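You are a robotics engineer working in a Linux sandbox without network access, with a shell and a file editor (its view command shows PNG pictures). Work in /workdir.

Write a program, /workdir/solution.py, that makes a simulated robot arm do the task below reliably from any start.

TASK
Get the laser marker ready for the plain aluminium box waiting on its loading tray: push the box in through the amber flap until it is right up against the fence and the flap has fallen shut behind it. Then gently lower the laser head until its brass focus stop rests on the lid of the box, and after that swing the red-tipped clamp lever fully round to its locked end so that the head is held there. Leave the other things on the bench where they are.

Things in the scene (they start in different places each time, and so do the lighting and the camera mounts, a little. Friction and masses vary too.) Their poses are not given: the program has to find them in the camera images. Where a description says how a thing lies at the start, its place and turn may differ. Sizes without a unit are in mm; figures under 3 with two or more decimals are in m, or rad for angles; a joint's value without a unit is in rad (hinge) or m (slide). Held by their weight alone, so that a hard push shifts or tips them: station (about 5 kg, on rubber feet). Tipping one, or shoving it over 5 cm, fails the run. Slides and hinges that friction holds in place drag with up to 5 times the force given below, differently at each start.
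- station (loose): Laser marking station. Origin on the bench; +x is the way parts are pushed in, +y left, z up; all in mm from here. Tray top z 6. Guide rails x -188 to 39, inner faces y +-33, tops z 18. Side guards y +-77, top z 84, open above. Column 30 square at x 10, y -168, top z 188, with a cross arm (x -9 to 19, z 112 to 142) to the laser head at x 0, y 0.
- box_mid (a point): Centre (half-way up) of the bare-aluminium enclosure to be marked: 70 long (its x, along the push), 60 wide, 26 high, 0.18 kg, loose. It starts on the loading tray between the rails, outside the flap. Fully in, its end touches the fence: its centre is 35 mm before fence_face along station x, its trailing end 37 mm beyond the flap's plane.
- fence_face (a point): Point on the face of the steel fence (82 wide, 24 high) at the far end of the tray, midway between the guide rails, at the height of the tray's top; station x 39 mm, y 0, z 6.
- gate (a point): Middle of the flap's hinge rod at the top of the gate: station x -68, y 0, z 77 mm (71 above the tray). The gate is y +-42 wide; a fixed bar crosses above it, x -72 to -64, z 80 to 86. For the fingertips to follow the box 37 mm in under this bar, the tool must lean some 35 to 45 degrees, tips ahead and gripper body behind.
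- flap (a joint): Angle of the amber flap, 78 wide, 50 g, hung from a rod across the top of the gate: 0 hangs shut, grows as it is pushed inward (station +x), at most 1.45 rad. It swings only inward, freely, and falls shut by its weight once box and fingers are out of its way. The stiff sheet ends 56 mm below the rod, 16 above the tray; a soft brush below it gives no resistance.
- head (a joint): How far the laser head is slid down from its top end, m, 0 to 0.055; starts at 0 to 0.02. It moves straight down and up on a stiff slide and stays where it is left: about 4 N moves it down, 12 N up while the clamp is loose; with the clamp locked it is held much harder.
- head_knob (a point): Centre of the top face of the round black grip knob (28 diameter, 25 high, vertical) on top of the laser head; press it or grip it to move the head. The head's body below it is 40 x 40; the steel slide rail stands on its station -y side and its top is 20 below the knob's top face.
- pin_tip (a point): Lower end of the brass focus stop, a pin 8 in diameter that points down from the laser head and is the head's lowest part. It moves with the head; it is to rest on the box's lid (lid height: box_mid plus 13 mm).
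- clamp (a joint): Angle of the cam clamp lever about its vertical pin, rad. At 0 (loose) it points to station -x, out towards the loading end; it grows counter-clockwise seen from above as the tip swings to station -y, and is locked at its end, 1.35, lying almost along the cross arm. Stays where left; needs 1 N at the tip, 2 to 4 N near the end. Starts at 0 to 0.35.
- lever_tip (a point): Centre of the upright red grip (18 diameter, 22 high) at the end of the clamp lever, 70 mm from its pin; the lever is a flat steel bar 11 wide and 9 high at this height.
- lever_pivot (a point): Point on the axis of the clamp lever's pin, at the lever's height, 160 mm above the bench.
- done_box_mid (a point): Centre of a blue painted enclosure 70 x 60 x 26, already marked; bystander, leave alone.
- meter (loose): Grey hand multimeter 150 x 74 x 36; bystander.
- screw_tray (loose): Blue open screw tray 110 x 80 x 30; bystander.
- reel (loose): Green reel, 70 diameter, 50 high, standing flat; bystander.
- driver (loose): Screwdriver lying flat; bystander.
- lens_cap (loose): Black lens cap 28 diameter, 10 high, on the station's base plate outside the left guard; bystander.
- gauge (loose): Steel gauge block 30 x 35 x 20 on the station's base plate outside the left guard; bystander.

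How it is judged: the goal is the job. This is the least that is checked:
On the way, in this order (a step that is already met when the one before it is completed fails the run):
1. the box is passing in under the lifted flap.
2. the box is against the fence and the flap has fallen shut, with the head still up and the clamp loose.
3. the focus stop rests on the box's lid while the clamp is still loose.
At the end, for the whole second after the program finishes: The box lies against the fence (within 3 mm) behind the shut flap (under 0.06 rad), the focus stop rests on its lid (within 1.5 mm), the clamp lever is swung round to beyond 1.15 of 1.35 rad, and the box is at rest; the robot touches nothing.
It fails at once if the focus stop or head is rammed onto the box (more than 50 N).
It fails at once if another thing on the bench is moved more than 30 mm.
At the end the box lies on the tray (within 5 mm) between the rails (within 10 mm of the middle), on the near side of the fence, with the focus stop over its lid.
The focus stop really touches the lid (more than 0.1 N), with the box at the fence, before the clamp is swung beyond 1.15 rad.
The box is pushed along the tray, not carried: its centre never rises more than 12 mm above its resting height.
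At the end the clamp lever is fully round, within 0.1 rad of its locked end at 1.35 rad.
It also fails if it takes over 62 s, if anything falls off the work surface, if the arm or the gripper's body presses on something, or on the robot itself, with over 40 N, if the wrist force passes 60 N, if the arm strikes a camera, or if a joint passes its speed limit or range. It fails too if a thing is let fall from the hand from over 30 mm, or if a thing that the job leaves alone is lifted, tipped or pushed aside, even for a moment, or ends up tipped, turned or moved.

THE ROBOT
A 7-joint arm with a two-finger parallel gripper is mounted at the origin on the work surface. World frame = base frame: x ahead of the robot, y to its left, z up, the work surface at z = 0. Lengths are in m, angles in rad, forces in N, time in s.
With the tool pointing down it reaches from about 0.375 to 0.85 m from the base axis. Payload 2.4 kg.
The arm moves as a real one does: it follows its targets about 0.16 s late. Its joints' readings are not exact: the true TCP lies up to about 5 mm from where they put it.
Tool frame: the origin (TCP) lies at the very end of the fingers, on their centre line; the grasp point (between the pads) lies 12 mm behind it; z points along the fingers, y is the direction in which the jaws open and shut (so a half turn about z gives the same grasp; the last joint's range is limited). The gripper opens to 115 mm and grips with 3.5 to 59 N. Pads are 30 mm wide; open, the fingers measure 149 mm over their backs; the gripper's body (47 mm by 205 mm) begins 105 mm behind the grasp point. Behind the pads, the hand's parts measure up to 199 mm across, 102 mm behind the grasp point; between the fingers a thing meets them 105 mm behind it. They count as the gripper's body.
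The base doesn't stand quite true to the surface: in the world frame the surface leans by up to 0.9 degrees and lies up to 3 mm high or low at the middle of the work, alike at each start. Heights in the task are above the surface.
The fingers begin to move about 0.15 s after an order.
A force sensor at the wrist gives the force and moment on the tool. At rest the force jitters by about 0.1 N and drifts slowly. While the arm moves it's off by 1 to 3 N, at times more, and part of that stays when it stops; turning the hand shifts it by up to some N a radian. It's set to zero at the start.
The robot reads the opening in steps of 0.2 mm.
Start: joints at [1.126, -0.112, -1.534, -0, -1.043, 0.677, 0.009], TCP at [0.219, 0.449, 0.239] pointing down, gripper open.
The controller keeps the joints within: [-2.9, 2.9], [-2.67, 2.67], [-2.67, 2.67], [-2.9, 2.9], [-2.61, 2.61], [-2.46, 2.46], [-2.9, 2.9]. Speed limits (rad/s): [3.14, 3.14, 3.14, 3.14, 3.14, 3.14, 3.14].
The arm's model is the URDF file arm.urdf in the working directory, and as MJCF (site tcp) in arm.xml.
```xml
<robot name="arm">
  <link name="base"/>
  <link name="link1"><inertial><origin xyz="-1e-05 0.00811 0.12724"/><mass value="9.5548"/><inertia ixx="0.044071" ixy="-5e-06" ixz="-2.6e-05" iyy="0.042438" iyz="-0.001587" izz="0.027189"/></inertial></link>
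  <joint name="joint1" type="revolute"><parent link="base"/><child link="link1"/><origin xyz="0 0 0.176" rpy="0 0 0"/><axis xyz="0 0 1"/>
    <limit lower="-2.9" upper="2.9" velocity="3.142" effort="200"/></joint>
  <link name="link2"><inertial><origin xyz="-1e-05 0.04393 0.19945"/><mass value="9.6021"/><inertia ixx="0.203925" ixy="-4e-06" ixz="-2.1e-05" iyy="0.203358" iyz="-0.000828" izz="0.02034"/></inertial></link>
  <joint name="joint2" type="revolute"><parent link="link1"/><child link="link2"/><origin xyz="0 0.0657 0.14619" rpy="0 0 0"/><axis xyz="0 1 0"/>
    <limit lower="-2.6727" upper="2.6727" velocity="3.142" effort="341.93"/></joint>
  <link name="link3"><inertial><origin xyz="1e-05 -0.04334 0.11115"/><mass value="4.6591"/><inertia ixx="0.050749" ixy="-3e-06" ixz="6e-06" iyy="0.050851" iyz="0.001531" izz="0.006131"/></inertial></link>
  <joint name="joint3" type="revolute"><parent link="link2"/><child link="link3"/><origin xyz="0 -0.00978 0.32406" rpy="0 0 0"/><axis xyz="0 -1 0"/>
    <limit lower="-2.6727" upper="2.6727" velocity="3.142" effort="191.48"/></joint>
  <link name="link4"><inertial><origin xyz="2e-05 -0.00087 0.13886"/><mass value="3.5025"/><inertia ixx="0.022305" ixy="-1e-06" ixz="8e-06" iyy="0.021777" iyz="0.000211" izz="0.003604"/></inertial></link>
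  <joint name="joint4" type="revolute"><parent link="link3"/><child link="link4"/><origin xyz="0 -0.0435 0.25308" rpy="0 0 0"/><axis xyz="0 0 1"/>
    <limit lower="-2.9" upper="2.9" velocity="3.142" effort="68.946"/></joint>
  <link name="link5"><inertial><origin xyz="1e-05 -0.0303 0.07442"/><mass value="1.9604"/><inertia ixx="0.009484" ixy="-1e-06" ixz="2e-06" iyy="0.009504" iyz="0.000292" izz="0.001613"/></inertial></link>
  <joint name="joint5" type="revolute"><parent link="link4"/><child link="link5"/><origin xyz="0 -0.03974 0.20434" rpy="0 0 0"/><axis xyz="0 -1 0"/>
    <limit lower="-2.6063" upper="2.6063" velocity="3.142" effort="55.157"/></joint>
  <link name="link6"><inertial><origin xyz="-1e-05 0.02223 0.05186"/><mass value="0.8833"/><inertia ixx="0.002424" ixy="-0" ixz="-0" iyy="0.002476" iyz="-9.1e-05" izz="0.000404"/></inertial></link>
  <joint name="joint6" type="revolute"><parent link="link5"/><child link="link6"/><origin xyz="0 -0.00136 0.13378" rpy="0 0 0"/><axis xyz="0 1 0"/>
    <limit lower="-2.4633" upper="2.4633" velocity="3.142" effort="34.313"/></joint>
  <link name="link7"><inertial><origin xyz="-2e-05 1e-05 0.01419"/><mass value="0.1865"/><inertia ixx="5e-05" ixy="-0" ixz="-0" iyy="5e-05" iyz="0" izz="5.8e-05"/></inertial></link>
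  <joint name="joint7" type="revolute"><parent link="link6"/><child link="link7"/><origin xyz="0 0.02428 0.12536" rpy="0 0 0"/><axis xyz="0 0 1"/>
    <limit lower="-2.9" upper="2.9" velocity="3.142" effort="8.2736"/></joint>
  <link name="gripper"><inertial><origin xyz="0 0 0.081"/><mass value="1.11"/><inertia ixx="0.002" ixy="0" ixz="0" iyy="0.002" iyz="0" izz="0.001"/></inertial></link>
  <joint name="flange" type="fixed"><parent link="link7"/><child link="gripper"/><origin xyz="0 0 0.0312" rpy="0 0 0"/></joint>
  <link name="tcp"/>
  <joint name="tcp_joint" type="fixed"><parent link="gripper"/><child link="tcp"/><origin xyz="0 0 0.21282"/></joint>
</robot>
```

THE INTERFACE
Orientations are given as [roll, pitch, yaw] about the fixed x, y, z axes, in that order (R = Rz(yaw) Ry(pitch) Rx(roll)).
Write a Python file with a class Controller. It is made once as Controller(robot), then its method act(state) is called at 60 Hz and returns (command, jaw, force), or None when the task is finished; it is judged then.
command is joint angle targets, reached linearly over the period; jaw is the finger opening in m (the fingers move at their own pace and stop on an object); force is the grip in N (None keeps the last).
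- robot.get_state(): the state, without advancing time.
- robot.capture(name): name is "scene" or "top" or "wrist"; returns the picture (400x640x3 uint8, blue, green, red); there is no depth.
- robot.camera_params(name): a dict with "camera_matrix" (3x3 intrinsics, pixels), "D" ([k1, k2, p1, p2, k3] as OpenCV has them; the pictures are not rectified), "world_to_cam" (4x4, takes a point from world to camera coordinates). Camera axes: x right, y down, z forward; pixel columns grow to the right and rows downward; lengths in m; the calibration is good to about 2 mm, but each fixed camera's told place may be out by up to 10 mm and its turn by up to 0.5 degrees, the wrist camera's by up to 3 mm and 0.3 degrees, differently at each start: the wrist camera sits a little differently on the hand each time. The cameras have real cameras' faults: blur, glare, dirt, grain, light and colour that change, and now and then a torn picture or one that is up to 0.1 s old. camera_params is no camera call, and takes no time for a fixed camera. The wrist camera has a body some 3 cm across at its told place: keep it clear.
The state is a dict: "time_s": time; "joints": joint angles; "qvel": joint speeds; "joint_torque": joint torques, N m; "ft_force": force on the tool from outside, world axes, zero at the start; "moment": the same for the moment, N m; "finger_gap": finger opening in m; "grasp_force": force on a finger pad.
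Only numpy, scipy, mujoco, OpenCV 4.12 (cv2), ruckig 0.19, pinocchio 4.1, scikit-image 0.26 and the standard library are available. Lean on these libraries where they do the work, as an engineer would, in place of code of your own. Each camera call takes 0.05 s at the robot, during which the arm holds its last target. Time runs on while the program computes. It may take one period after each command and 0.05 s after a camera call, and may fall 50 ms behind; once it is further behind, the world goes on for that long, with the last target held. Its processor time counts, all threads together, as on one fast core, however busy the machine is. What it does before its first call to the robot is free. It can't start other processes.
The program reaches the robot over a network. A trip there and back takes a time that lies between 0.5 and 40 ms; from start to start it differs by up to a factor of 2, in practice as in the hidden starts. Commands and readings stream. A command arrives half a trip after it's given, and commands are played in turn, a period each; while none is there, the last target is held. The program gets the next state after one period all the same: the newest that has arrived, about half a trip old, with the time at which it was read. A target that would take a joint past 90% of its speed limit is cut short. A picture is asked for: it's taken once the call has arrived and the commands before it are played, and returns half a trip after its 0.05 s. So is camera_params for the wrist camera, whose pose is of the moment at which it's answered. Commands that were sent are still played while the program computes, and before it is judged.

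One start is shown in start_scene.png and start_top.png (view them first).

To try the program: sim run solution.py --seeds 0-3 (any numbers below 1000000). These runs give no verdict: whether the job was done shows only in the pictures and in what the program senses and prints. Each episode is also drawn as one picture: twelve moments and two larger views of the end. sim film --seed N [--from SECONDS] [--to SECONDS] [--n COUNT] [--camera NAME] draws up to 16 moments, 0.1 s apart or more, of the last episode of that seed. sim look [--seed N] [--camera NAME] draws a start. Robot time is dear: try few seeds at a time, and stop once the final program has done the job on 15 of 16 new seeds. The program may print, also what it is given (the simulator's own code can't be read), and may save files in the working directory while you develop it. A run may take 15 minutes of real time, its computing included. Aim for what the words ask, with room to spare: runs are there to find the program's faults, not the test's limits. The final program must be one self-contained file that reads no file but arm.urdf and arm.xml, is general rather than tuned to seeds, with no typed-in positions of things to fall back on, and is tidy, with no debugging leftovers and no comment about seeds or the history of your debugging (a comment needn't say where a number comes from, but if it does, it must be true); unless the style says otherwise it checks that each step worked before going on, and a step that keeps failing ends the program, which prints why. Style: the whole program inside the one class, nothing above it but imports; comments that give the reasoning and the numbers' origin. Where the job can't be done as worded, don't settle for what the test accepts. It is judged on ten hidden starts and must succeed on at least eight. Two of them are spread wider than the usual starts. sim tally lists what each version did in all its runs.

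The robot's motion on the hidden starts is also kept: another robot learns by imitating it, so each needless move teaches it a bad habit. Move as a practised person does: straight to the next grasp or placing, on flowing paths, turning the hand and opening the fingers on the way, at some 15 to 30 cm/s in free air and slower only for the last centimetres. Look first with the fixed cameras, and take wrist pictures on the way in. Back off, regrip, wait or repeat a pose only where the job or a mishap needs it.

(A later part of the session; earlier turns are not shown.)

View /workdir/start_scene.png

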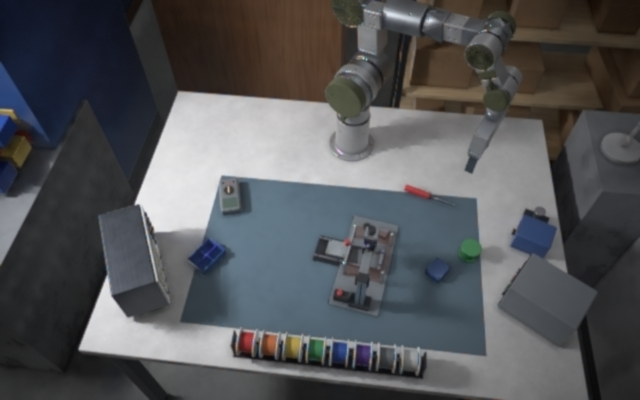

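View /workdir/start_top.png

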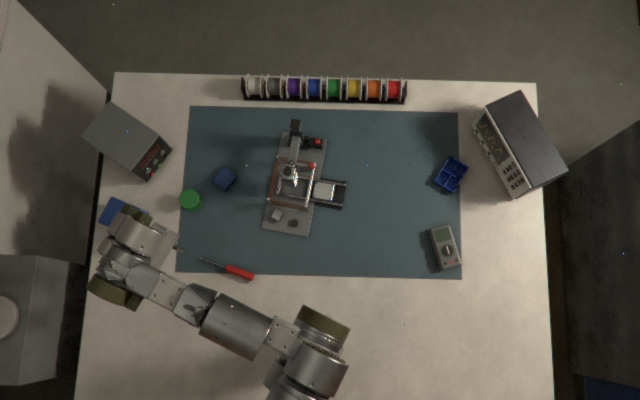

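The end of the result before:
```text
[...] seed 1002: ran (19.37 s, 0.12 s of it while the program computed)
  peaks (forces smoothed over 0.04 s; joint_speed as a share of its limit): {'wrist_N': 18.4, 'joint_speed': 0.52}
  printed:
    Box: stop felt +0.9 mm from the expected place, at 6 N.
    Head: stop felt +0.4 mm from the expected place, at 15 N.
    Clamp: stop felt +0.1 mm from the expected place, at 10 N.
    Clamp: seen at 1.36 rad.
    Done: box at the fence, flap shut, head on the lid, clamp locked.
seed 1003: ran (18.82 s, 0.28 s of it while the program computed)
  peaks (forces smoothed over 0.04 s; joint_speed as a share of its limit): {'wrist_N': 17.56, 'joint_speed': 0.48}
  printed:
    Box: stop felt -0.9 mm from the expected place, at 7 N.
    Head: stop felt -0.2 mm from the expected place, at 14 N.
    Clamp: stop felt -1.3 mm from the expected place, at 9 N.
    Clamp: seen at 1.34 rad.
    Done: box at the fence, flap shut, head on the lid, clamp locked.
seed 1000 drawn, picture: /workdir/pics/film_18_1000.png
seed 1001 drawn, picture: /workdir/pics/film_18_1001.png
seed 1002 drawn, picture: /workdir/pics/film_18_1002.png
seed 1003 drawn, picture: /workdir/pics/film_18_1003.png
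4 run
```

```bash
cd /workdir; sim run solution.py --seeds 1004-1009 | grep -v drawn; sim run solution.py --seeds 1010-1015 | grep -v drawn; python - <<'E'
import cv2,glob
im=[cv2.imread(glob.glob(f'pics/film_*_{s}.png')[0])[675:1010,:480] for s in range(1000,1016)]
cv2.imwrite('pics/z.png',cv2.vconcat([cv2.hconcat(im[i:i+4]) for i in range(0,16,4)]))
im=[cv2.imread(glob.glob(f'pics/film_*_{s}.png')[0]) for s in range(1000,1016)]
im=[cv2.hconcat([x[70:200,40:280],x[520:650,940:1180]]) for x in im]
cv2.imwrite('pics/z2.png',cv2.vconcat([cv2.hconcat(im[i:i+4]) for i in range(0,16,4)]))
E
sim tally
```

View /workdir/pics/z.png

View /workdir/pics/z2.png

```text
seed 1004: ran (18.65 s, 0.09 s of it while the program computed)
  peaks (forces smoothed over 0.04 s; joint_speed as a share of its limit): {'wrist_N': 16.11, 'joint_speed': 0.55}
  printed:
    Box: stop felt +0.1 mm from the expected place, at 6 N.
    Head: stop felt -0.4 mm from the expected place, at 13 N.
    Clamp: stop felt -0.6 mm from the expected place, at 10 N.
    Clamp: seen at 1.34 rad.
    Done: box at the fence, flap shut, head on the lid, clamp locked.
seed 1005: ran (18.42 s, 0.2 s of it while the program computed)
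  peaks (forces smoothed over 0.04 s; joint_speed as a share of its limit): {'wrist_N': 18.63, 'joint_speed': 0.57}
  printed:
    Box: stop felt +0.2 mm from the expected place, at 7 N.
    Head: stop felt -0.1 mm from the expected place, at 14 N.
    Clamp: stop felt -0.4 mm from the expected place, at 11 N.
    Clamp: seen at 1.35 rad.
    Done: box at the fence, flap shut, head on the lid, clamp locked.
seed 1006: ran (19.19 s, 0.24 s of it while the program computed)
  peaks (forces smoothed over 0.04 s; joint_speed as a share of its limit): {'wrist_N': 18.19, 'joint_speed': 0.54}
  printed:
    Box: stop felt +0.3 mm from the expected place, at 6 N.
    Head: stop felt +0.3 mm from the expected place, at 15 N.
    Clamp: stop felt -0.2 mm from the expected place, at 10 N.
    Clamp: seen at 1.35 rad.
    Done: box at the fence, flap shut, head on the lid, clamp locked.
seed 1007: ran (18.38 s, 0.09 s of it while the program computed)
  peaks (forces smoothed over 0.04 s; joint_speed as a share of its limit): {'wrist_N': 18.36, 'joint_speed': 0.57}
  printed:
    Box: stop felt +1.0 mm from the expected place, at 6 N.
    Head: stop felt +0.5 mm from the expected place, at 15 N.
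    Clamp: stop felt +0.4 mm from the expected place, at 8 N.
    Clamp: seen at 1.35 rad.
    Done: box at the fence, flap shut, head on the lid, clamp locked.
seed 1008: ran (18.64 s)
  peaks (forces smoothed over 0.04 s; joint_speed as a share of its limit): {'wrist_N': 19.4, 'joint_speed': 0.51}
  printed:
    Box: stop felt -1.1 mm from the expected place, at 7 N.
    Head: stop felt +0.2 mm from the expected place, at 15 N.
    Clamp: stop felt -1.8 mm from the expected place, at 10 N.
    Clamp: seen at 1.34 rad.
    Done: box at the fence, flap shut, head on the lid, clamp locked.
seed 1009: ran (19.02 s, 0.09 s of it while the program computed)
  peaks (forces smoothed over 0.04 s; joint_speed as a share of its limit): {'wrist_N': 18.3, 'joint_speed': 0.53}
  printed:
    Box: stop felt +0.3 mm from the expected place, at 6 N.
    Head: stop felt +0.2 mm from the expected place, at 15 N.
    Clamp: stop felt -0.5 mm from the expected place, at 9 N.
    Clamp: seen at 1.35 rad.
    Done: box at the fence, flap shut, head on the lid, clamp locked.
6 run
seed 1010: ran (18.64 s, 0.21 s of it while the program computed)
  peaks (forces smoothed over 0.04 s; joint_speed as a share of its limit): {'wrist_N': 17.94, 'joint_speed': 0.48}
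  printed:
    Box: stop felt +0.2 mm from the expected place, at 5 N.
    Head: stop felt +0.4 mm from the expected place, at 16 N.
    Clamp: stop felt -1.1 mm from the expected place, at 8 N.
    Clamp: seen at 1.34 rad.
    Done: box at the fence, flap shut, head on the lid, clamp locked.
seed 1011: ran (18.53 s, 0.07 s of it while the program computed)
  peaks (forces smoothed over 0.04 s; joint_speed as a share of its limit): {'wrist_N': 18.74, 'joint_speed': 0.57}
  printed:
    Box: stop felt -0.9 mm from the expected place, at 7 N.
    Head: stop felt -0.4 mm from the expected place, at 15 N.
    Clamp: stop felt -1.2 mm from the expected place, at 11 N.
    Clamp: seen at 1.34 rad.
    Done: box at the fence, flap shut, head on the lid, clamp locked.
seed 1012: ran (18.38 s, 0.12 s of it while the program computed)
  peaks (forces smoothed over 0.04 s; joint_speed as a share of its limit): {'wrist_N': 18.38, 'joint_speed': 0.5}
  printed:
    Box: stop felt -0.4 mm from the expected place, at 5 N.
    Head: stop felt +0.2 mm from the expected place, at 15 N.
    Clamp: stop felt -1.4 mm from the expected place, at 7 N.
    Clamp: seen at 1.34 rad.
    Done: box at the fence, flap shut, head on the lid, clamp locked.
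seed 1013: ran (18.95 s, 0.12 s of it while the program computed)
  peaks (forces smoothed over 0.04 s; joint_speed as a share of its limit): {'wrist_N': 17.04, 'joint_speed': 0.49}
  printed:
    Box: stop felt -0.5 mm from the expected place, at 8 N.
    Head: stop felt -0.5 mm from the expected place, at 13 N.
    Clamp: stop felt -0.8 mm from the expected place, at 10 N.
    Clamp: seen at 1.34 rad.
    Done: box at the fence, flap shut, head on the lid, clamp locked.
seed 1014: ran (18.83 s, 0.1 s of it while the program computed)
  peaks (forces smoothed over 0.04 s; joint_speed as a share of its limit): {'wrist_N': 17.25, 'joint_speed': 0.52}
  printed:
    Box: stop felt +0.8 mm from the expected place, at 5 N.
    Head: stop felt +1.2 mm from the expected place, at 14 N.
    Clamp: stop felt -0.6 mm from the expected place, at 10 N.
    Clamp: seen at 1.35 rad.
    Done: box at the fence, flap shut, head on the lid, clamp locked.
seed 1015: ran (18.76 s, 0.27 s of it while the program computed)
  peaks (forces smoothed over 0.04 s; joint_speed as a share of its limit): {'wrist_N': 19.32, 'joint_speed': 0.62}
  printed:
    Box: stop felt -0.1 mm from the expected place, at 8 N.
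    Head: stop felt -0.5 mm from the expected place, at 16 N.
    Clamp: stop felt +0.1 mm from the expected place, at 10 N.
    Clamp: seen at 1.35 rad.
    Done: box at the fence, flap shut, head on the lid, clamp locked.
6 run
version 1, dev/p0.py: 1 runs, on seeds 0; peak wrist force 0 N, highest fall 0 mm, largest shift of a thing to be left alone 0 mm
version 2, dev/p1.py: 1 runs, on seeds 0; peak wrist force 2 N, highest fall 0 mm, largest shift of a thing to be left alone 0 mm
version 3, dev/d.py: 1 runs, on seeds 0; peak wrist force 10 N, highest fall 0 mm, largest shift of a thing to be left alone 0 mm
version 4, dev/d.py: 1 runs, on seeds 1; peak wrist force 18 N, highest fall 0 mm, largest shift of a thing to be left alone 0 mm
version 5, dev/d.py: 3 runs, on seeds 2-4; peak wrist force 51 N, highest fall 0 mm, largest shift of a thing to be left alone 0 mm
version 6, dev/d.py: 3 runs, on seeds 2,4-5; peak wrist force 19 N, highest fall 0 mm, largest shift of a thing to be left alone 0 mm
version 7, dev/m.py: 1 runs, on seeds 6; peak wrist force 19 N, highest fall 0 mm, largest shift of a thing to be left alone 0 mm
version 8, dev/d.py: 3 runs, on seeds 11,21,38; peak wrist force 20 N, highest fall 0 mm, largest shift of a thing to be left alone 0 mm
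version 9, solution.py as it stands: 16 runs, on seeds 1000-1015; peak wrist force 19 N, highest fall 0 mm, largest shift of a thing to be left alone 0 mm
```

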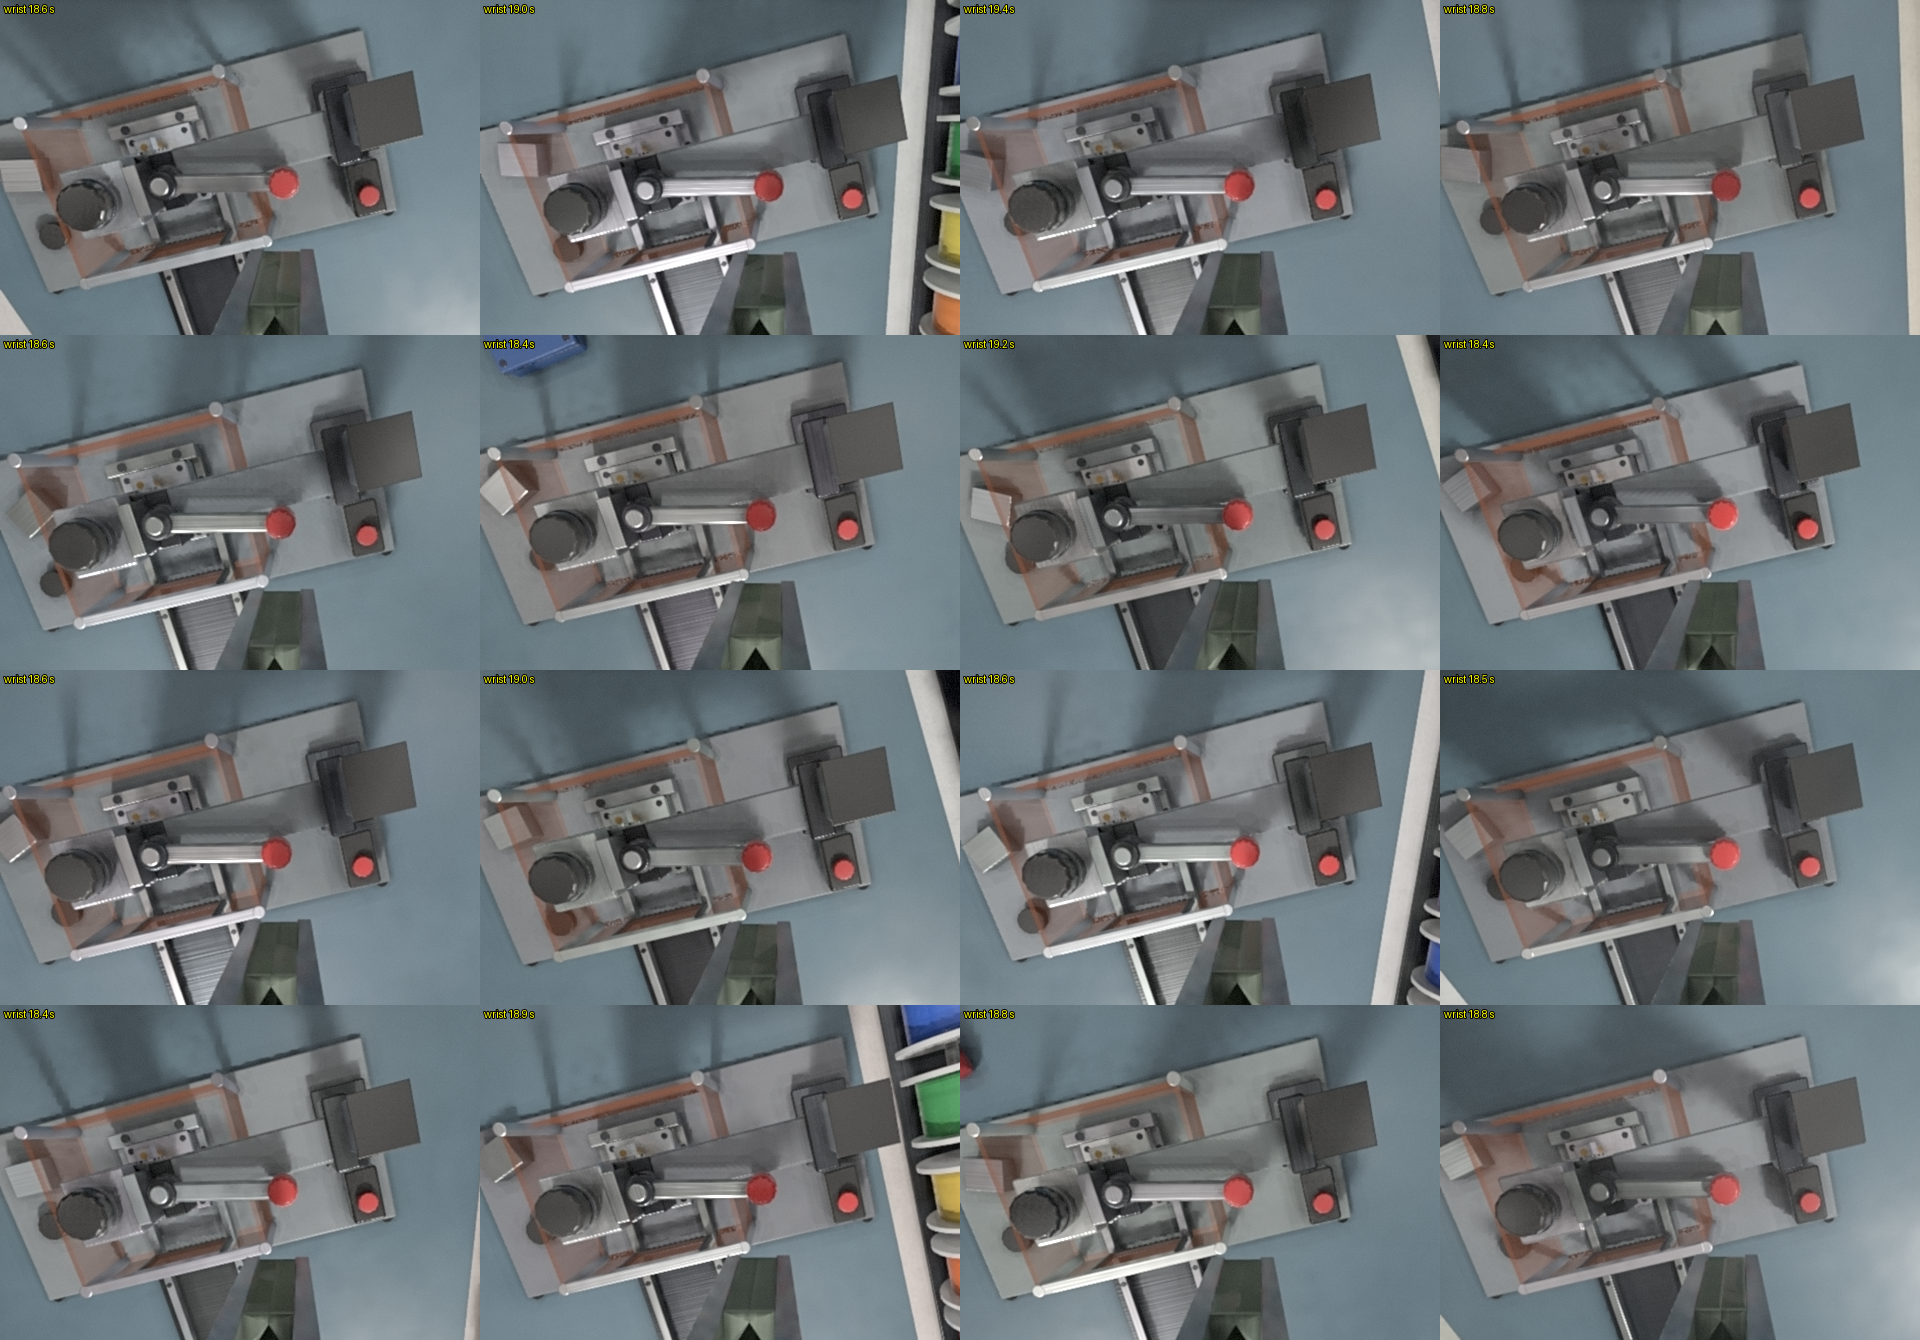

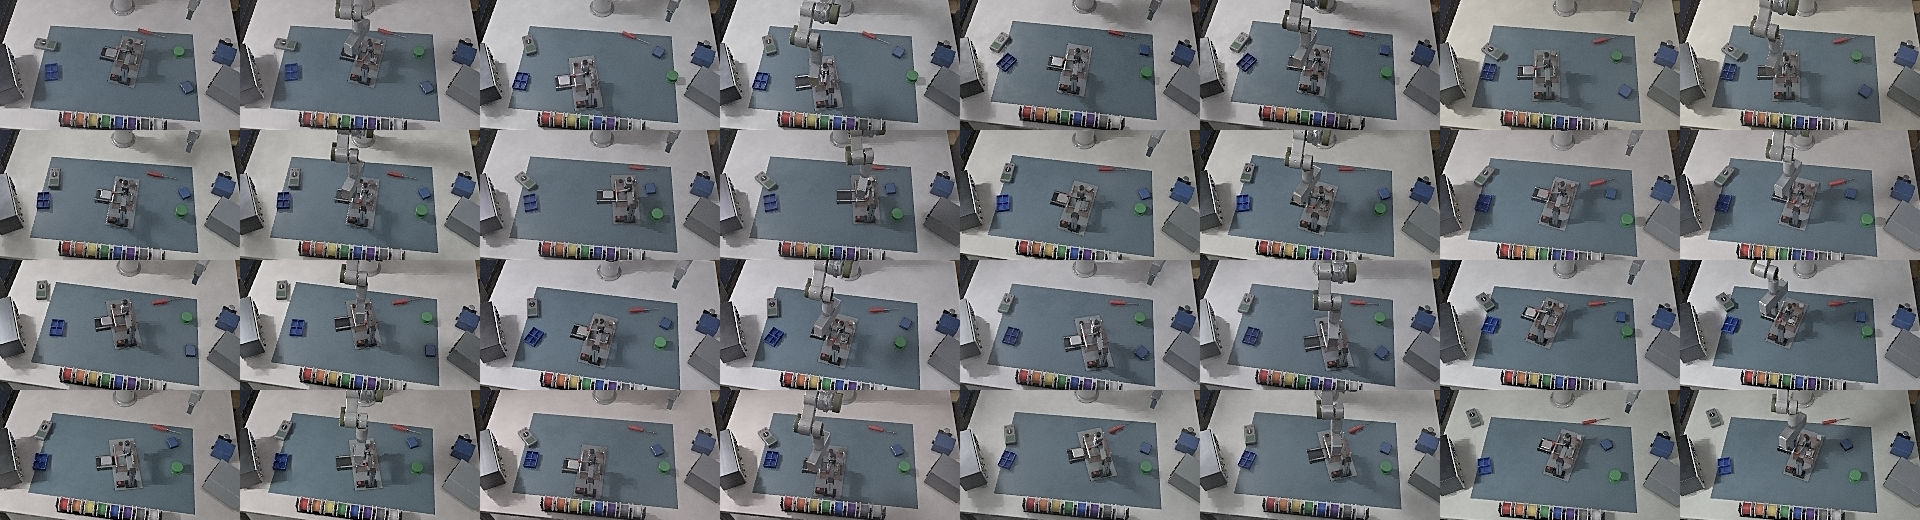

